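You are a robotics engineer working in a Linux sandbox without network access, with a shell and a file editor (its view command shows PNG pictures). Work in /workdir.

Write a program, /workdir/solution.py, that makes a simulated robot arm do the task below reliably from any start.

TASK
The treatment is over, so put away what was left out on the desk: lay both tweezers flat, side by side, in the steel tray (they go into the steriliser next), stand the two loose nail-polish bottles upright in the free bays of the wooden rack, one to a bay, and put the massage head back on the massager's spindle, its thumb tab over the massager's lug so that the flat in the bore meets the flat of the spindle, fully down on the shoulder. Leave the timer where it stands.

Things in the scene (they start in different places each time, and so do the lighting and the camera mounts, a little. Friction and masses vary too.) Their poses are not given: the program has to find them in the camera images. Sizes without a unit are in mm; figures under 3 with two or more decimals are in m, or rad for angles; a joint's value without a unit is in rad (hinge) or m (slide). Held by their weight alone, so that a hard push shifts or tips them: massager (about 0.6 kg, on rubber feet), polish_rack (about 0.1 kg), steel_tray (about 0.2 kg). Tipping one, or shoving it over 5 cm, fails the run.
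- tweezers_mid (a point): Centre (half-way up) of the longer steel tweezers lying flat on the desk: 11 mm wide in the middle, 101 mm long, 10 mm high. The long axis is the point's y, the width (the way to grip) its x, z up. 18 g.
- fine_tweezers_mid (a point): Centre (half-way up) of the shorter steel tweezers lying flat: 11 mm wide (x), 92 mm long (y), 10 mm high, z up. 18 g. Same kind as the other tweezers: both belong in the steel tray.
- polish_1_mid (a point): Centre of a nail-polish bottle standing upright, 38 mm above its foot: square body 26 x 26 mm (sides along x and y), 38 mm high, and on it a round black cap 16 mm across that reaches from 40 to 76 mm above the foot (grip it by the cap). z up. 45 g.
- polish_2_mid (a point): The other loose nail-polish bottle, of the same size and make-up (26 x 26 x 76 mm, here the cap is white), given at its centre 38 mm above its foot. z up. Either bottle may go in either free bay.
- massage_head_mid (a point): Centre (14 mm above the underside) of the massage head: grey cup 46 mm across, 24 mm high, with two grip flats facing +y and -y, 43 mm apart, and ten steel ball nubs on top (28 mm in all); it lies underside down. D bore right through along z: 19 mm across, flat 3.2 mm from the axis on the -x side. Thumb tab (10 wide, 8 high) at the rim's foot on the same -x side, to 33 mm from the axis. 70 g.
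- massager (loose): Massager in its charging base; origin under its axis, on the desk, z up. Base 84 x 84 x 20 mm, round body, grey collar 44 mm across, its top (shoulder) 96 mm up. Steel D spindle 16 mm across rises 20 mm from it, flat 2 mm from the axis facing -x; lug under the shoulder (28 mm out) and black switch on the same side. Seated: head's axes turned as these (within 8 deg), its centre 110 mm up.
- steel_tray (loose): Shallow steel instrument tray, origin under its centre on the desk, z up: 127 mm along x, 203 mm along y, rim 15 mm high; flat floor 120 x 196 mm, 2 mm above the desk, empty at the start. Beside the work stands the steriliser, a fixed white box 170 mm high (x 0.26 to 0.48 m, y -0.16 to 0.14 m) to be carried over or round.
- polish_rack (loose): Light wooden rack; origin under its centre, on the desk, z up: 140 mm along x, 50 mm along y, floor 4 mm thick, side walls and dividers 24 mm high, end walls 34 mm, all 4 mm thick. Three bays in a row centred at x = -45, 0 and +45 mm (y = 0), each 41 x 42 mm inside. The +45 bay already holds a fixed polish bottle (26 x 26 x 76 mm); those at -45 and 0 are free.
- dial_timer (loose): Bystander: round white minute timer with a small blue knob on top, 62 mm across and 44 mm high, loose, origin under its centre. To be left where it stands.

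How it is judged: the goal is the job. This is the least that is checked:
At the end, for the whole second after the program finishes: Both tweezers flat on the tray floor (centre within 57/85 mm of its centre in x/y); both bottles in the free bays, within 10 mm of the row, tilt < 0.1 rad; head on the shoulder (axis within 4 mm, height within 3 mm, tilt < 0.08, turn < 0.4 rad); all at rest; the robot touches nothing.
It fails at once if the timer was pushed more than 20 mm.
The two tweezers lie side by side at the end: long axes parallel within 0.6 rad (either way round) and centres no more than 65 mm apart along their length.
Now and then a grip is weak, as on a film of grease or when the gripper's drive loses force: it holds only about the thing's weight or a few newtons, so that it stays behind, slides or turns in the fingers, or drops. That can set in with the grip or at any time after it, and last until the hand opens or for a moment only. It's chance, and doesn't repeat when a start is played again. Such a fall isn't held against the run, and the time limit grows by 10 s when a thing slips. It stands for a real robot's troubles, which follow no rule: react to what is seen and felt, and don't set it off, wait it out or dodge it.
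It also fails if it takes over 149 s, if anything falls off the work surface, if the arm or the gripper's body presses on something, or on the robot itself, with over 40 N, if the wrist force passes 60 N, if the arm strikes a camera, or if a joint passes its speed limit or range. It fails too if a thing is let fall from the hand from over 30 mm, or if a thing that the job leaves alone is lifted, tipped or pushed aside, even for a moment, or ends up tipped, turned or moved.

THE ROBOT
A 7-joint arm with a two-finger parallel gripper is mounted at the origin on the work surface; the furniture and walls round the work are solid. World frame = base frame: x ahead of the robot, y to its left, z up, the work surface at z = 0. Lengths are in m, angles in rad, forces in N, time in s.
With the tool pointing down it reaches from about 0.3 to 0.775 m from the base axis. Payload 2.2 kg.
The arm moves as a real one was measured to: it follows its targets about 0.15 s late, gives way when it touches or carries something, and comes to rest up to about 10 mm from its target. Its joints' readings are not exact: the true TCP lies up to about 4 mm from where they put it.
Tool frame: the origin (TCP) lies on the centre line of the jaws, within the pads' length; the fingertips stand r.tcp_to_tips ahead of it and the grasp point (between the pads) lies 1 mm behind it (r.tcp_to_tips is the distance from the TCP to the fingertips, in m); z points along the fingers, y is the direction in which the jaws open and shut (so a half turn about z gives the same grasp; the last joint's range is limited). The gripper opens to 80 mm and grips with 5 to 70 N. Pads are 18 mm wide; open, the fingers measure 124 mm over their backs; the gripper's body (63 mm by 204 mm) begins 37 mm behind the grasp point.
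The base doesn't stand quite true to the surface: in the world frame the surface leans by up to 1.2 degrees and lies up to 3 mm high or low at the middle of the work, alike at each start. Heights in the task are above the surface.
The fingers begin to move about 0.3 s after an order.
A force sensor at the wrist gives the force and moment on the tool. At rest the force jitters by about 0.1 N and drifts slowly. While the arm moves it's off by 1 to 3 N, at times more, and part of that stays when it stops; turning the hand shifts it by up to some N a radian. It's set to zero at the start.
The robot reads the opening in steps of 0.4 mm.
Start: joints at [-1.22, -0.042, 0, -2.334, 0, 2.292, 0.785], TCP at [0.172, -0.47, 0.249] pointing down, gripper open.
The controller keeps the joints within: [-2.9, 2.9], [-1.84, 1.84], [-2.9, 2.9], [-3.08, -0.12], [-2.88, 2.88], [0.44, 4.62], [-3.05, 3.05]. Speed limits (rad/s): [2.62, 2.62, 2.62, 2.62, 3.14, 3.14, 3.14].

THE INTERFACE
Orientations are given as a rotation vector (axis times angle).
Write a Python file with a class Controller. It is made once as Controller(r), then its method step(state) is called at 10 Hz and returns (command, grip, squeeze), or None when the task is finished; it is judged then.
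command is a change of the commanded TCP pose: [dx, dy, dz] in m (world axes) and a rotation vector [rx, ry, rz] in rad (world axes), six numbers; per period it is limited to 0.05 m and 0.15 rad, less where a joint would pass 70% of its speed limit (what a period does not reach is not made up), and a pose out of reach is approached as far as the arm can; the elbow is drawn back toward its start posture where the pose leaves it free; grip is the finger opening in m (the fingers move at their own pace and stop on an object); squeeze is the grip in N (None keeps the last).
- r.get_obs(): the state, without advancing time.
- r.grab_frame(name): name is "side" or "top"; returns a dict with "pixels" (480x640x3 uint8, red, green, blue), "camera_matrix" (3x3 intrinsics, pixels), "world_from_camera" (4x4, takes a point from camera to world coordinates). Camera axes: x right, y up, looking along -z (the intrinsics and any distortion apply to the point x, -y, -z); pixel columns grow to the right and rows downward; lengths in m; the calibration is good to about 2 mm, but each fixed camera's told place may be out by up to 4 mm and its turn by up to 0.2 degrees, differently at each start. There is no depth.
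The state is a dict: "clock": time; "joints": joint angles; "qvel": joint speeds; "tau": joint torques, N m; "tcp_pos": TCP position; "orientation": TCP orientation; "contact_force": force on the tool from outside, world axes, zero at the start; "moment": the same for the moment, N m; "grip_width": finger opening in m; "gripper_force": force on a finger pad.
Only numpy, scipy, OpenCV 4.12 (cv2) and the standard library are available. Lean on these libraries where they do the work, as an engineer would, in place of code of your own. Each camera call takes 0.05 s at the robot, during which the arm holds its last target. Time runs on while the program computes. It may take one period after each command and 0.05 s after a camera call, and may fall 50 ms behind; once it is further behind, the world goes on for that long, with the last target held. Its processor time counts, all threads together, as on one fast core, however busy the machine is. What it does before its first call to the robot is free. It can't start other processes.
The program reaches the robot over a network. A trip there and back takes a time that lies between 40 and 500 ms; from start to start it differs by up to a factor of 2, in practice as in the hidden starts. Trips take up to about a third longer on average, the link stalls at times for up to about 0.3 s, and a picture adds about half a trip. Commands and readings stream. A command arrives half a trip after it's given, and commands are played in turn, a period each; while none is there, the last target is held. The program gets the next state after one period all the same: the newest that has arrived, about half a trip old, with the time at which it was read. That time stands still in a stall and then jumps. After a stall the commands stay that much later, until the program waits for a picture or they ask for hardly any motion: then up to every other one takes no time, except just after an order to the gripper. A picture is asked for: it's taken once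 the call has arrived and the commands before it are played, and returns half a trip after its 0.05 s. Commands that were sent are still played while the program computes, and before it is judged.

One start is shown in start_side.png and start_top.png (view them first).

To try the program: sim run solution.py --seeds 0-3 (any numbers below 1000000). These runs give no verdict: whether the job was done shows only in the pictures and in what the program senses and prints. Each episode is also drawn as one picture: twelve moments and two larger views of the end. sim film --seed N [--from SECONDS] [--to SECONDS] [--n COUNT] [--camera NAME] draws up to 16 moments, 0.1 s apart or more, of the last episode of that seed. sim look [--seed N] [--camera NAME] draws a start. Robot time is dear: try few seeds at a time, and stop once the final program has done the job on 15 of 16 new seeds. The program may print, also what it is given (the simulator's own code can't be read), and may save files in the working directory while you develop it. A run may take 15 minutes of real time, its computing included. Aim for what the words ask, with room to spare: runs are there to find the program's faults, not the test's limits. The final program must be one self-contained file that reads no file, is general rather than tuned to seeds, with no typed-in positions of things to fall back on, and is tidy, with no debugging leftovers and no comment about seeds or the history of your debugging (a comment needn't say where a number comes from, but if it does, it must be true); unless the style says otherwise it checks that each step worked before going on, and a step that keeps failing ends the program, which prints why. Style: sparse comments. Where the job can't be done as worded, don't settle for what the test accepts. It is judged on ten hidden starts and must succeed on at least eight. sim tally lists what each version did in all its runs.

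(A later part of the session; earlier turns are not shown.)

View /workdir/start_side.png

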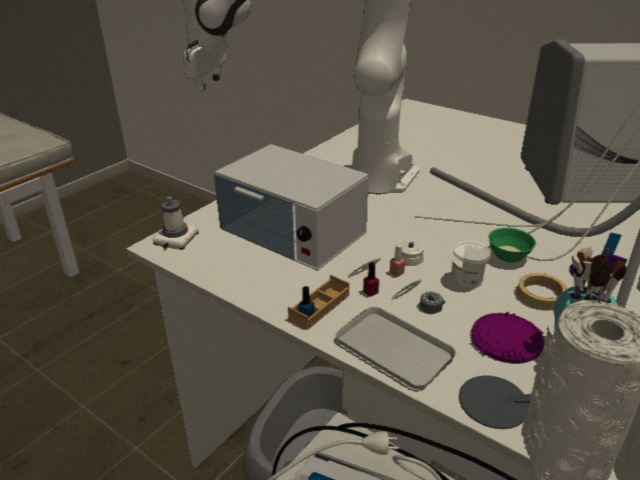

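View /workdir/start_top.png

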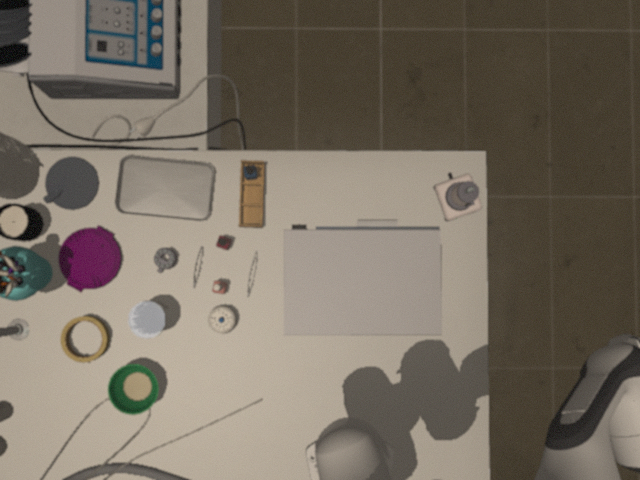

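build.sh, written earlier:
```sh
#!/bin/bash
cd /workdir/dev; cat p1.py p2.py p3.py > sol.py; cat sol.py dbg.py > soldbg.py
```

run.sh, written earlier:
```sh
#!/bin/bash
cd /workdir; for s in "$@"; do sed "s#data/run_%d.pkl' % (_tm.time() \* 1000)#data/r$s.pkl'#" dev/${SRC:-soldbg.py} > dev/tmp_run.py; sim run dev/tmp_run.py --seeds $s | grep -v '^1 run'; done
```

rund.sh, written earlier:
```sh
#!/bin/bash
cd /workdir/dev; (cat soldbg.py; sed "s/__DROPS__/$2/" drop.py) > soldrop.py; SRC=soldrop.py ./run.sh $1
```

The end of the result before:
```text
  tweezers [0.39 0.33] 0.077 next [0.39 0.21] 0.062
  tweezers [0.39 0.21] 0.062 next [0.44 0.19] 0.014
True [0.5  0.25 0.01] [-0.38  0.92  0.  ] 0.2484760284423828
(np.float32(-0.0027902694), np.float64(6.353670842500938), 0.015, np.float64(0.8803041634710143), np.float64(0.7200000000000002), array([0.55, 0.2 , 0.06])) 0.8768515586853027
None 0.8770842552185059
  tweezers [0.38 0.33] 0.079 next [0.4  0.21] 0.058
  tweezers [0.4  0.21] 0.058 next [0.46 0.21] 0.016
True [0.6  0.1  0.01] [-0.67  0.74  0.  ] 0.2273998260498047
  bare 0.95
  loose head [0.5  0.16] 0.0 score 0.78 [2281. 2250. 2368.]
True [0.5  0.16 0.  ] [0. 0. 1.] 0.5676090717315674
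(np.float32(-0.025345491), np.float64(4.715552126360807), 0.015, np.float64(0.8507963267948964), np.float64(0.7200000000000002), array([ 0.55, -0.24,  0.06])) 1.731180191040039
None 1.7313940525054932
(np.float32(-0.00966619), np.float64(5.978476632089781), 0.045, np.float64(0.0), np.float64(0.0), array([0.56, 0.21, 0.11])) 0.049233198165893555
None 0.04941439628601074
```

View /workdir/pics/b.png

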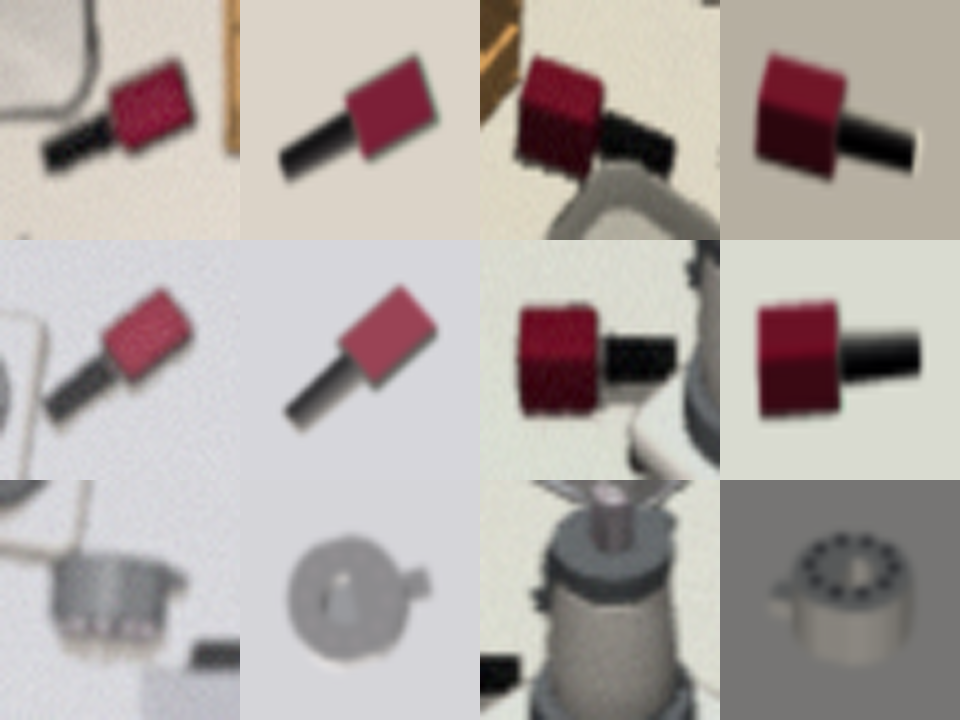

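```bash
cd /workdir/dev && ls && wc -l p1.py p2.py p3.py dbg.py && cat build.sh run.sh rund.sh dbg.py && cat p1.py
```

```bash
cd /workdir/dev && cat p2.py
```

```bash
cd /workdir/dev && cat p3.py
```

```text
arm.py
ba.pkl
ba.py
ba2.py
ba3.py
build.sh
cap.py
dbg.py
det.py
drop.py
exp1.py
exp2.py
exp2_body.py
exp3.py
exp3_body.py
gb.pkl
gb1.py
gb2.py
id1.py
kin.py
mk.sh
p1.py
p2.py
p3.py
pl.py
pl2.py
plot.py
res.pkl
rp.py
run.sh
rund.sh
sol.py
soldbg.py
soldrop.py
t1.py
t10.py
t11.py
t12.py
t2.py
t3.py
t4.py
t5.py
t6.py
t7.py
t8.py
t9.py
tmp_run.py
u.py
vis.py
  527 p1.py
  266 p2.py
  516 p3.py
   29 dbg.py
 1338 total
#!/bin/bash
cd /workdir/dev; cat p1.py p2.py p3.py > sol.py; cat sol.py dbg.py > soldbg.py
#!/bin/bash
cd /workdir; for s in "$@"; do sed "s#data/run_%d.pkl' % (_tm.time() \* 1000)#data/r$s.pkl'#" dev/${SRC:-soldbg.py} > dev/tmp_run.py; sim run dev/tmp_run.py --seeds $s | grep -v '^1 run'; done
#!/bin/bash
cd /workdir/dev; (cat soldbg.py; sed "s/__DROPS__/$2/" drop.py) > soldrop.py; SRC=soldrop.py ./run.sh $1


import pickle as _pk, time as _tm, traceback as _tb
_Base = Controller
def _err(a):
    recent = np.array([difference(T, a.pose) for T, _ in list(a.past)[0:6]])
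    path = np.linspace(recent[:-1], recent[1:], 12).reshape(-1, 6)
    return path[np.argmin(np.linalg.norm(path * LEVER, axis=1))]
_texts = []
def DEBUG(t): print(t); _texts.append(t)
class _R:
    def __init__(s, r): s.r = r; s.frames = []
    def get_obs(s): return s.r.get_obs()
    def grab_frame(s, n):
        f = s.r.grab_frame(n); s.frames.append((n, f, s.r.get_obs())); return f
class Controller(_Base):
    def __init__(s, r):
        s.log = []; s.texts = []; super().__init__(_R(r))
    def say(s, t): super().say(t); s.texts.append((s.arm.clock, t))
    def step(s, st):
        try: c = super().step(st)
        except Exception: print(_tb.format_exc()); c = None
        a = s.arm
        if a.opening == 0 and getattr(s,'pf',0) > 20 and a.pad_force < 20: s.say(f'  ** pad force {a.pad_force:.2f} w {a.width:.4f} at {a.pose[:3,3].round(3)}')
        s.pf = a.pad_force
        s.log.append((st, a.ref, a.pose, a.sent, _err(a), a.trim, a.opening))
        if c is None:
            _pk.dump((s.log, s.r.frames, s.texts, _texts), open('/workdir/data/run_%d.pkl' % (_tm.time() * 1000), 'wb'))
        return c
"""Clears a treatment desk: tweezers to the tray, polish bottles to the rack, the head on to the massager.

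Poses are 4x4 matrices in the desk's frame, whose z = 0 is the desk top.
"""
from collections import deque
from dataclasses import dataclass
from itertools import product

import cv2
import numpy as np
from scipy.ndimage import gaussian_filter1d, map_coordinates
from scipy.optimize import least_squares
from scipy.spatial.transform import Rotation as Rot

cv2.setNumThreads(1)
MM = 1e-3


class Failure(Exception):
    """The job can't go on."""


class Setback(Exception):
    """A step went wrong and may be tried again after a fresh look."""


class Fall(Setback):
    """A thing was lost on the way and could be anywhere."""


# ---------------------------------------------------------------- geometry

def pose(x=0., y=0., z=0., yaw=0., pitch=0., roll=0.):
    T = np.eye(4)
    T[:3, :3] = Rot.from_euler('ZYX', [yaw, pitch, roll]).as_matrix()
    T[:3, 3] = x, y, z
    return T


def hand(x=0., y=0., z=0., yaw=0., pitch=0.):
    """The tool pointing down; at yaw 0 the jaws open along y, and pitch leans the wrist toward +x."""
    return pose(x, y, z, yaw, pitch, np.pi)


def shifted(T, v):
    """T moved by v[:3] and turned about its own origin by the rotation vector v[3:]."""
    U = T.copy()
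    U[:3, 3] += v[:3]
    if len(v) > 3:
        U[:3, :3] = cv2.Rodrigues(np.array(v[3:], float))[0] @ T[:3, :3]
    return U


def raised(T, height):
    return shifted(T, [0, 0, height])


def difference(A, B):
    return np.r_[A[:3, 3] - B[:3, 3], Rot.from_matrix(A[:3, :3] @ B[:3, :3].T).as_rotvec()]


def apply(T, points):
    return np.asarray(points) @ T[:3, :3].T + T[:3, 3]


def yaw_of(T):
    return np.arctan2(T[1, 0], T[0, 0])


def tilt_of(T):
    return np.arccos(np.clip(T[2, 2], -1, 1))


def apart(A, B):
    return np.linalg.norm(A[:2, 3] - B[:2, 3])


def wrap(angle, period=2 * np.pi):
    return (angle + period / 2) % period - period / 2


inv = np.linalg.inv
# The desk top in the base frame, as measured by touching it.
DESK = pose(z=1.5 * MM, pitch=.0089, roll=-.0089)


# ---------------------------------------------------------------- what things look like (mm)

def rect(w, h, x=0, y=0, round_by=0):
    signs = np.array([[1, 1], [-1, 1], [-1, -1], [1, -1]])
    if not round_by:
        return signs * [w / 2, h / 2] + [x, y]
    arcs = [s * [w / 2 - round_by, h / 2 - round_by] + round_by * np.array([np.cos(a), np.sin(a)])
            for k, s in enumerate(signs) for a in np.linspace(k, k + 1, 4) * np.pi / 2]
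    return np.array(arcs) + [x, y]


def disc(r, x=0, y=0, n=20, flat=None):
    a = np.linspace(-1, 1, n) * np.arccos(-flat / r) if flat else np.linspace(-1, 1, n, endpoint=False) * np.pi
    return r * np.c_[np.cos(a), np.sin(a)] + [x, y]


class Shape:
    """Convex prisms (outline, z0, z1, material, layer[, top outline]), painted by layer and then by distance."""

    def __init__(self, *prisms, shadow=False):
        faces, owner = [], []
        for k, (low, z0, z1, material, layer, *high) in enumerate(prisms):
            a = np.c_[low, np.full(len(low), z0)] * MM
            b = np.c_[high[0] if high else low, np.full(len(low), z1)] * MM
            sides = [*np.stack([a, np.roll(a, -1, 0), np.roll(b, -1, 0), b], 1), a[::-1]] if z1 > z0 else []
            faces += sides + [b]
            owner += [(k, material, layer)] * (len(sides) + 1)
        part, self.material, self.layer = np.array(owner).T
        self.shadow = shadow
        self.points = np.vstack(faces)
        self.ends = np.cumsum([0] + [len(f) for f in faces])
        self.centres = np.array([f.mean(0) for f in faces])
        self.part_centres = np.array([self.centres[part == k].mean(0) for k in part])
        normals = np.array([np.cross(f - f[0], np.roll(f, -1, 0) - f[0]).sum(0) for f in faces])
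        self.normals = normals / np.linalg.norm(normals, axis=1, keepdims=True)


def bottle_prisms(x=0, z=0, material=0, layer=0, hidden=0):
    return [(rect(25, 25, x, 0, 3), z + hidden, z + 37, material, layer),
            (disc(7.7, x, n=12), z + 38, z + 75, material + 1, layer + 1, disc(6.5, x, n=12))]


def head_prisms(z=0, material=0, layer=0):
    rim = np.clip(disc(23), [-23, -21.5], [23, 21.5])
    bore = np.clip(disc(9.5), [-3.2, -10], 10)
    prisms = [(disc(9.5, flat=3.2, n=8), 0, 0, 1, 0), (rect(11, 10, -27.5), 0, 8, 0, 1),
              *[(np.array([bore[i - 1], rim[i - 1], rim[i], bore[i]]), 0, 24, 0, 1) for i in range(20)],
              *[(disc(2.5, y, x, n=8), 27, 27, 2, 2) for x, y in disc(16.2, n=10)]]
    return [(outline, z0 + z, z1 + z, m + material, k + layer) for outline, z0, z1, m, k in prisms]


def massager_prisms():
    return [(rect(14, 7, 48), 6, 13, 0, 0),
            (rect(84, 84, round_by=8), 3, 15, 1, 1),
            (rect(84, 84, round_by=8), 15, 20, 1, 2, rect(76, 76, round_by=6)),
            (disc(30), 20, 32, 2, 3),
            (disc(25), 32, 86, 3, 4, disc(21.5)),
            (rect(8, 8, -24), 88, 95, 2, 5),
            (disc(22), 86, 96, 2, 6),
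            (disc(8, flat=2, n=10), 96, 116, 4, 7)]


def tweezers_prisms():
    s = np.linspace(-1, 1, 7)
    blade = np.c_[1 + 3.8 * (1 - s ** 2), 48 * s]
    thick = np.array([.5, 0])
    return [(np.array([a + thick, b + thick, b - thick, a - thick]), 2, 8, 0, 0)
            for side in (blade, blade * [-1, 1]) for a, b in zip(side, side[1:])]


BOTTLE = Shape(*bottle_prisms(), shadow=True)
RACKED_BOTTLE = Shape(*bottle_prisms(hidden=20))
HEAD = Shape(*head_prisms(), shadow=True)
TWEEZERS = Shape(*tweezers_prisms(), shadow=True)
RACK = Shape((rect(140, 50), 0, 4, 0, 0),
             *[(rect(4, 50, x), 0, 34, 1, 1) for x in (-68, 68)],
             *[(rect(4, 42, x), 4, 24, 1, 1) for x in (-22.5, 22.5)],
             *[(rect(22, 4, x, y), 0, 24, 1, 1) for x in range(-55, 56, 22) for y in (-23, 23)],
             *bottle_prisms(45, 4, 2, 1))
MASSAGER = Shape(*massager_prisms(), shadow=True)
HEAD_ON_MASSAGER = {gap * MM: Shape(*massager_prisms(), *head_prisms(96 + gap, 5, 8)) for gap in (0, 6, 13, 20)}
TRAY = Shape((rect(127, 203, round_by=20), 0, 15, 0, 0), (rect(114, 190, round_by=15), 5, 5, 1, 1))
TIMER = Shape((disc(31), 0, 33, 0, 0), (disc(6, n=8), 33, 44, 1, 1))
STERILISER = Shape((rect(235, 300, 377, -10), 0, 170, 0, 0))
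PADS = Shape(*[(rect(18, 8, 0, y), -11.1, 5.9, 0, 0) for y in (-34, 34)])
PADS_OPENING = .06
WRIST_CAP = np.array([-1.15, -1.7, -286.7]) * MM


# ---------------------------------------------------------------- vision

CELL, ORIGIN, GRID = 1.5 * MM, np.array([.2, -.36]), (330, 630)
CELLS = ORIGIN + np.stack(np.indices(GRID), -1) * CELL
ON_DESK = ((CELLS > [.23, -.31]) & (CELLS < [.66, .54])).all(-1)


def cell_xy(cell):
    return ORIGIN + np.asarray(cell) * CELL


def near(xy, radius):
    return ((CELLS - xy) ** 2).sum(-1) < radius ** 2


def project(K, camera, points):
    c = (np.asarray(points) - camera[:3, 3]) @ camera[:3, :3] * [1, -1, -1]
    return c[..., :2] / c[..., 2:] * K[0, 0] + K[:2, 2]


class View:
    """One camera's picture, with the means to compare shapes against it."""
    FINE = 4

    def __init__(self, frames, correction=np.eye(4), sun=None):
        self.image = np.mean([f['pixels'] for f in frames], 0, dtype=np.float32)
        self.K, self.T = frames[0]['camera_matrix'], inv(DESK) @ frames[0]['world_from_camera'] @ correction
        self.sun = sun

    def project(self, points):
        return project(self.K, self.T, points)

    def along_ray(self, xy, z, to):
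        """Where the line of sight through a point at height z meets the height to."""
        eye = self.T[:3, 3]
        return eye[:2] + (xy - eye[:2]) * (eye[2] - to) / (eye[2] - z)

    def plan(self, z, image=None):
        """The picture rectified on to the plane at height z; rows run along x, columns along y."""
        cells = np.float32([[0, 0], [0, 200], [200, 0], [200, 200]])
        pixels = self.project(np.c_[cell_xy(cells[:, ::-1]), np.full(4, z)])
        return cv2.warpPerspective(self.image if image is None else image,
                                   cv2.getPerspectiveTransform(cells, np.float32(pixels)), GRID[::-1],
                                   flags=cv2.INTER_LINEAR | cv2.WARP_INVERSE_MAP, borderMode=cv2.BORDER_REPLICATE)

    def tints(self, z):
        """Brightness, hue (degrees, red at 0) and strength of colour of the plan, with the desk as white."""
        plan = self.plan(z).clip(1)
        r, g, b = cv2.split(plan / np.median(plan[70:280:4, 330:520:4], (0, 1)))
        light = (r + g + b) / 3
        return light, np.degrees(np.arctan2(g - b, r - g)), np.hypot(r - g, g - b) / (light + .3)

    def outline(self, shape, T):
        return cv2.convexHull(np.int32(self.project(apply(T, shape.points)) + .5))

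    def ridges(self, width):
        """Thin dark lines."""
        light = cv2.GaussianBlur(np.log(self.image.mean(2) + 8), (0, 0), .5)
        return cv2.morphologyEx(light, cv2.MORPH_BLACKHAT, cv2.getStructuringElement(cv2.MORPH_ELLIPSE, (width, width)))

    def window(self, shape, T, margin=6):
        uv = self.project(apply(T, shape.points))
        lo = np.clip(np.floor(uv.min(0)) - margin, 0, [636, 476]).astype(int)
        return lo, np.clip(np.ceil(uv.max(0)) + margin + 1, lo + 4, [640, 480]).astype(int)

    def render(self, shape, T, window):
        """Per pixel and material (the last is shadow): its cover, and that cover times the surface normal."""
        lo, hi = window
        w, h = hi - lo
        ids = np.zeros((h * self.FINE, w * self.FINE), np.int32)
        count, materials = len(shape.material), shape.material.max() + 1

        def paint(points, faces, label=None):
            uv = np.int32(((self.project(points) - lo + .5) * self.FINE - .5) * 16 + .5)
            for f in faces.tolist():
                cv2.fillConvexPoly(ids, uv[shape.ends[f]:shape.ends[f + 1]], label or f + 1, shift=4)

        points, normals = apply(T, shape.points), shape.normals @ T[:3, :3].T
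        if shape.shadow and self.sun is not None and self.sun.any():
            ray = np.r_[self.sun, -1]
            paint(points + (points[:, 2:] - points[:, 2].min()) * ray, np.flatnonzero(normals @ ray < 0), count + 1)
        eye = apply(inv(T), self.T[:3, 3])
        facing = np.flatnonzero(((eye - shape.centres) * shape.normals).sum(1) > 0)
        depth = np.linalg.norm(eye - shape.part_centres[facing], axis=1)
        paint(points, facing[np.lexsort((-depth, shape.layer[facing]))])
        table = np.zeros((materials + 1, count + 2, 4), np.float32)
        table[shape.material, np.arange(1, count + 1)] = np.c_[np.ones(count), normals]
        table[materials, count + 1, 0] = 1
        layers = [cv2.resize(t.take(ids, axis=0), (w, h), interpolation=cv2.INTER_AREA) for t in table]
        return cv2.GaussianBlur(np.dstack(layers), (5, 5), .7).reshape(w * h, -1)

    def compare(self, shape, T, window, plain=False):
        """Colours the rendering to suit the picture; returns errors, their weights and the painter.

        The background is spread in from round the shape, or is one colour all over the window if plain.
        """
        lo, hi = window
        image = np.sqrt(self.image[lo[1]:hi[1], lo[0]:hi[0]] + 10)
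        basis = self.render(shape, T, window)
        inside = (basis[:, ::4].sum(1) > .03).reshape(image.shape[:2])
        if plain:
            used, back = slice(None), np.median(image[[0, -1]], (0, 1))
        else:
            def spread(a):
                return cv2.GaussianBlur(a, (0, 0), 1.8).reshape(inside.size, -1) + 1e-3 * a.mean((0, 1))
            outside = np.float32(~inside)[..., None]
            used = cv2.dilate(np.uint8(inside), np.ones((3, 3))).ravel() > 0
            back = (spread(image * outside) / (spread(outside) + 1e-9))[used]
        A = np.float64(basis[used])
        target = image.reshape(-1, 3)[used] - (1 - A[:, ::4].sum(1, keepdims=True)) * back
        ridge = np.diag(np.tile([1e-4, .05, .05, .05], A.shape[1] // 4))
        weight = np.ones((len(A), 1))
        for _ in range(2):
            colours = np.linalg.solve((A * weight).T @ A + ridge, (A * weight).T @ target)
            error = target - A @ colours
            weight = 1 / (1 + (error ** 2).sum(1, keepdims=True) / 1.5)
        return error, weight, lambda b: b[used] @ colours + (1 - b[used, ::4].sum(1, keepdims=True)) * back


def fit(views, shape, T, axes=(0, 1, 5), rounds=6):
    """Gauss-Newton fit of a shape's pose to the views; axes picks among shifts x, y, z and turns x, y, z."""
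    extent = np.abs(shape.points @ T[:3, :3].T).max(0)
    steps = np.diag([1, 1, 1, 1 / extent.max(), 1 / extent.max(), 1 / extent[:2].max()])[list(axes)] * .8 * MM
    for _ in range(rounds):
        rows, errors = [], []
        for view in views:
            window = view.window(shape, T)
            error, weight, paint = view.compare(shape, T, window)
            slopes = [paint(view.render(shape, shifted(T, s), window))
                      - paint(view.render(shape, shifted(T, -s), window)) for s in steps]
            rows.append(np.stack([(d * weight ** .5).ravel() / 2 for d in slopes], 1))
            errors.append((error * weight ** .5).ravel())
        J, e = np.vstack(rows), np.concatenate(errors)
        delta = np.clip(1.3 * np.linalg.solve(J.T @ J + 1e-2 * np.eye(len(axes)), J.T @ e), -3, 3)
        T = shifted(T, delta @ steps)
        if np.abs(delta).max() < .15:
            break
    return T


def misfits(views, guesses, within=None):
    """How badly each (shape, pose) explains the part of the pictures that they, or those within, cover."""
    total = np.zeros(len(guesses))
    for view in views:
        corners = np.array([view.window(shape, T, 4) for shape, T in within or guesses])
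        window = corners[:, 0].min(0), corners[:, 1].max(0)
        total += [-np.log(view.compare(shape, T, window, plain=True)[1]).sum() for shape, T in guesses]
    return total


def best_fit(views, shape, guesses, keep=1, **options):
    order = np.argsort(misfits(views, [(shape, T) for T in guesses]))
    fitted = [fit(views, shape, guesses[k], **options) for k in order[:keep]]
    return fitted[np.argmin(misfits(views, [(shape, T) for T in fitted])) if keep > 1 else 0]


def likeness(view, earlier, window):
    """How alike the fine detail in a window is to that of an earlier picture, allowing for a small shift."""
    def detail(v):
        light = np.log(v.image.mean(2) + 8)
        return cv2.GaussianBlur(light, (0, 0), .7) - cv2.GaussianBlur(light, (0, 0), 2.5)
    (u0, v0), (u1, v1) = window
    return cv2.matchTemplate(detail(view)[v0 - 2:v1 + 2, u0 - 2:u1 + 2], detail(earlier)[v0:v1, u0:u1],
                             cv2.TM_CCOEFF_NORMED).max()


def stamp(draw, half, yaw=0., coarse=1):
    """A template on the plan's grid; draw(x, y) takes the thing's own coordinates in mm."""
    n = int(half * MM / CELL / coarse) * 2 + 1
    i = (np.arange(n * coarse) - (n * coarse - 1) / 2) * CELL / MM
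    X, Y = np.meshgrid(i, i, indexing='ij')
    c, s = np.cos(yaw), np.sin(yaw)
    fine = cv2.GaussianBlur(np.float32(draw(c * X + s * Y, c * Y - s * X)), (0, 0), .8)
    return cv2.resize(fine, (n, n), interpolation=cv2.INTER_AREA)


def draw_tray(x, y):
    u, v = abs(x) - 44, abs(y) - 82
    rim = abs(np.hypot(u.clip(0), v.clip(0)) + np.maximum(u, v).clip(None, 0) - 17) < 3.5
    return rim - rim.mean()


def draw_tweezers(x, y):
    inside = (abs(y) < 48) & (abs(x) < 2.5 + 4.5 * (1 - (y / 48) ** 2))
    beside = (abs(y) < 48) & (abs(x) < 15) & ~inside
    beyond = (abs(abs(y) - 60) < 7) & (abs(x) < 5)
    return 4 * (inside / inside.sum() - beside / beside.sum() - .6 * beyond / beyond.sum())


def draw_nubs(x, y):
    return -np.cos(10 * np.arctan2(y, x)) * (abs(np.hypot(x, y) - 16.2) < 3)


YAWS = np.arange(-14, 14) * np.pi / 28
TRAY_STAMPS = [stamp(draw_tray, 124, yaw, 2) for yaw in YAWS]
TWEEZERS_STAMPS = [stamp(draw_tweezers, 68, yaw, 2) for yaw in YAWS]
NUB_STAMPS = [stamp(draw_nubs, 22, yaw) for yaw in (0, np.pi / 20)]


def peaks(score, count, gap):
    score, found = np.float32(score), []
    for _ in range(count):
        cell = np.unravel_index(np.argmax(score), score.shape)
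        found.append((cell, score[cell]))
        score = cv2.circle(score.copy(), (int(cell[1]), int(cell[0])), gap, float(score.min()), -1)
    return found


def sweep(lines, stamps, where, count, z=0.):
    """The best places and turns for a line drawing, as (pose, score)."""
    lines = cv2.resize(lines, None, fx=.5, fy=.5, interpolation=cv2.INTER_AREA)
    scores = np.array([cv2.filter2D(lines, -1, s) for s in stamps]) * where[::2, ::2]
    return [(pose(*cell_xy(2 * np.array(cell) + .5), z, YAWS[scores[:, cell[0], cell[1]].argmax()]), score)
            for cell, score in peaks(scores.max(0), count, 18)]


def blobs(mask, close, least, most):
    """Cells of the connected patches with an area (mm2) in the given range, largest first."""
    mask = cv2.morphologyEx(np.uint8(mask), cv2.MORPH_CLOSE, np.ones((close, close))) * ON_DESK
    _, labels, stats, _ = cv2.connectedComponentsWithStats(mask)
    area = stats[:, cv2.CC_STAT_AREA] * (CELL / MM) ** 2
    return [np.argwhere(labels == k) for k in np.argsort(-area) if k and least < area[k] < most]


def dark_discs(top, z, radius, count, where):
    template = stamp(lambda x, y: np.hypot(x, y) > radius, radius + 8)
    light = cv2.copyMakeBorder(np.log(top.tints(z)[0] + .1), *[len(template) // 2] * 4, cv2.BORDER_REPLICATE)
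    score = cv2.matchTemplate(light, template, cv2.TM_CCOEFF_NORMED)
    return [(cell_xy(cell), s) for cell, s in peaks(score * (ON_DESK & where), count, 12)]


def red_spots(top, where):
    _, hue, vivid = top.tints(.03)
    return [cell_xy(cv2.minAreaRect(np.float32(cells))[0])
            for cells in blobs((vivid > .13) & (hue > -70) & (hue < 28), 3, 150, 2000)
            if -22 < np.median(hue[tuple(cells.T)]) < 25 and where[tuple(cells.T)].mean() > .5]


def find_bottle(views, xy, z=0.):
    centred = fit(views, BOTTLE, pose(*xy, z), (0, 1), 3)
    return best_fit(views, BOTTLE, [centred @ pose(yaw=k * np.pi / 12) for k in range(-3, 3)])


def find_toppled(views, shape, xy, z, rests, **options):
    """The best pose among the given ways to lie, each tried at every turn."""
    guesses = [pose(*xy, z, yaw) @ rest for rest in rests for yaw in np.arange(16) * np.pi / 8]
    return best_fit(views, shape, guesses, keep=2, **options)


def find_rack(top):
    _, hue, vivid = top.tints(.015)
    for cells in blobs((vivid > .14) & (hue > 25) & (hue < 110), 5, 4000, 13000):
        centre, sides, angle = cv2.minAreaRect(np.float32(cells))
        if max(sides) > 2 * min(sides):
            yaw = np.radians(angle + 90 * (sides[1] > sides[0]))
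            return best_fit([top], RACK, [pose(*cell_xy(centre), 0, yaw + k * np.pi) for k in (0, 1)])
    raise Failure('the rack is not to be seen')


def find_massager(top, where):
    """A dark disc with the black plug of the charging base beside it, which also tells its turn."""
    specks = cv2.GaussianBlur(top.plan(.01, top.ridges(7)), (0, 0), 1.5)
    angles = np.arange(90) * np.pi / 45
    found = []
    for xy, score in dark_discs(top, .04, 30, 3, where):
        ring = map_coordinates(specks, ((xy + .049 * np.c_[np.cos(angles), np.sin(angles)] - ORIGIN) / CELL).T, order=1)
        found.append((score + min(ring.max() - 2 * ring.mean(), .4), *xy, 0, angles[ring.argmax()]))
    return fit([top], MASSAGER, pose(*max(found)[1:]), rounds=8)


def find_head(views, xy, z=0.):
    """The ring of nubs gives the turn to within a tenth; the tab and the bore settle which tenth."""
    light = np.log(views[0].plan(z + .027).mean(2) + 8)
    detail = cv2.GaussianBlur(light, (0, 0), 1) - cv2.GaussianBlur(light, (0, 0), 2.5)
    wave = cv2.filter2D(detail, -1, NUB_STAMPS[0]) + 1j * cv2.filter2D(detail, -1, NUB_STAMPS[1])
    (cell, _), = peaks(abs(wave) * near(xy, .01), 1, 1)
    centred = fit(views, HEAD, pose(*xy, z), axes=(0, 1), rounds=3)
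    guesses = [pose(*cell_xy(cell), z, (np.angle(wave[cell]) + 2 * np.pi * k) / 10) for k in range(10)]
    guesses += [centred @ pose(yaw=k * np.pi / 10) for k in range(20)]
    return best_fit(views, HEAD, guesses, keep=2, rounds=5)


def find_tray(top):
    (T, _), = sweep(top.plan(.008, top.ridges(7)).clip(0, .25), TRAY_STAMPS, ON_DESK, 1)
    return fit([top], TRAY, T, rounds=8)


def find_timer(top, where):
    _, hue, vivid = top.tints(.04)
    knobs = [pose(*cell_xy(cells.mean(0))) for cells in blobs((vivid > .12) & (hue < -100) & where, 1, 30, 250)]
    if not knobs:
        raise Failure('the timer is not to be seen')
    return knobs[0]


def find_sun(top, bottles):
    """Where a point's shadow falls per unit of its height, judged from the bottles' shadows."""
    light = top.tints(0)[0][::2, ::2]
    suns = np.float32(list(product(np.arange(-20, 21) * .06, repeat=2)))
    score = np.zeros(len(suns))
    for T in bottles:
        body = cv2.fillConvexPoly(np.zeros(top.image.shape[:2], np.float32), top.outline(BOTTLE, T), 1)
        where = (near(T[:2, 3], .07) & (top.plan(0, cv2.dilate(body, np.ones((3, 3)))) < .3))[::2, ::2]
        offset = np.float32(CELLS[::2, ::2][where] - T[:2, 3])
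        along, length = suns @ offset.T, (suns ** 2).sum(1)[:, None] + 1e-6
        shaded = False
        for height, radius in (.038, .0145), (.074, .008):
            h = np.clip(along / length, 0, height)
            shaded = shaded | ((offset ** 2).sum(1) - 2 * h * along + h * h * length < radius ** 2)
        score += shaded @ (np.clip(np.median(light[where]) - light[where], 0, .3) - .14)
    return suns[score.argmax()] * (score.max() > .3)


def find_pads(side, tool):
    """The pixel at which the TCP is seen, going by the black finger pads."""
    lo, hi = side.window(PADS, tool)
    cover = side.render(PADS, tool, (lo, hi))[:, 0].reshape((hi - lo)[::-1])
    dark = -np.log(side.image[lo[1] - 8:hi[1] + 8, lo[0] - 8:hi[0] + 8].mean(2) + 5)
    du, dv = np.array(cv2.minMaxLoc(cv2.matchTemplate(dark, cover, cv2.TM_CCORR))[3]) - 8
    scale = np.linalg.norm(tool[:3, 3] - side.T[:3, 3]) / side.K[0, 0]
    return side.project(fit([side], PADS, shifted(tool, side.T[:3, :2] @ [du, -dv] * scale), axes=(1, 2))[:3, 3])


def find_wrist_cap(top, centre):
    """The pixel at which the dark round cap on the wrist is seen, going by its edge."""
    uv, radius = top.project(centre), .0315 * top.K[0, 0] / np.linalg.norm(centre - top.T[:3, 3])
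    rays, light = disc(1, n=72), np.log(top.image.mean(2) + 8)
    for reach in 8, 4, 2:
        r = radius + np.arange(-reach, reach, .1)
        profile = map_coordinates(light, (uv + r[:, None, None] * rays).T[::-1], order=1)
        edge = r[gaussian_filter1d(profile, 7, order=1, mode='nearest').argmax(1)]
        circle = least_squares(lambda p: rays @ p[:2] + p[2] - edge, [0, 0, radius], loss='cauchy', f_scale=.4).x
        uv, radius = uv + circle[:2], circle[2]
    return uv


def camera_corrections(told, marks, pairs):
    """Small changes of both cameras' told (K, pose), given (camera, point, pixel, spread) marks on the arm and
    (point, top pixel, side pixel) for points of known height that both cameras see."""
    def corrections(x):
        return [shifted(np.eye(4), v * ([.002] * 3 + [.0018] * 3)) for v in x[:12].reshape(2, 6)]

    def residuals(x):
        cameras = [(K, T @ C) for (K, T), C in zip(told, corrections(x))]
        rows = [x[:12]] + [(project(*cameras[k], point) - pixel) / spread for k, point, pixel, spread in marks]
        for (point, *pixels), shift in zip(pairs, x[12:].reshape(-1, 2)):
            rows += [(project(*c, point + np.r_[shift, 0] * MM) - p) / .3 for c, p in zip(cameras, pixels)]
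        return np.concatenate(rows)

    return corrections(least_squares(residuals, np.zeros(12 + 2 * len(pairs)), loss='soft_l1', ftol=1e-4).x)
```

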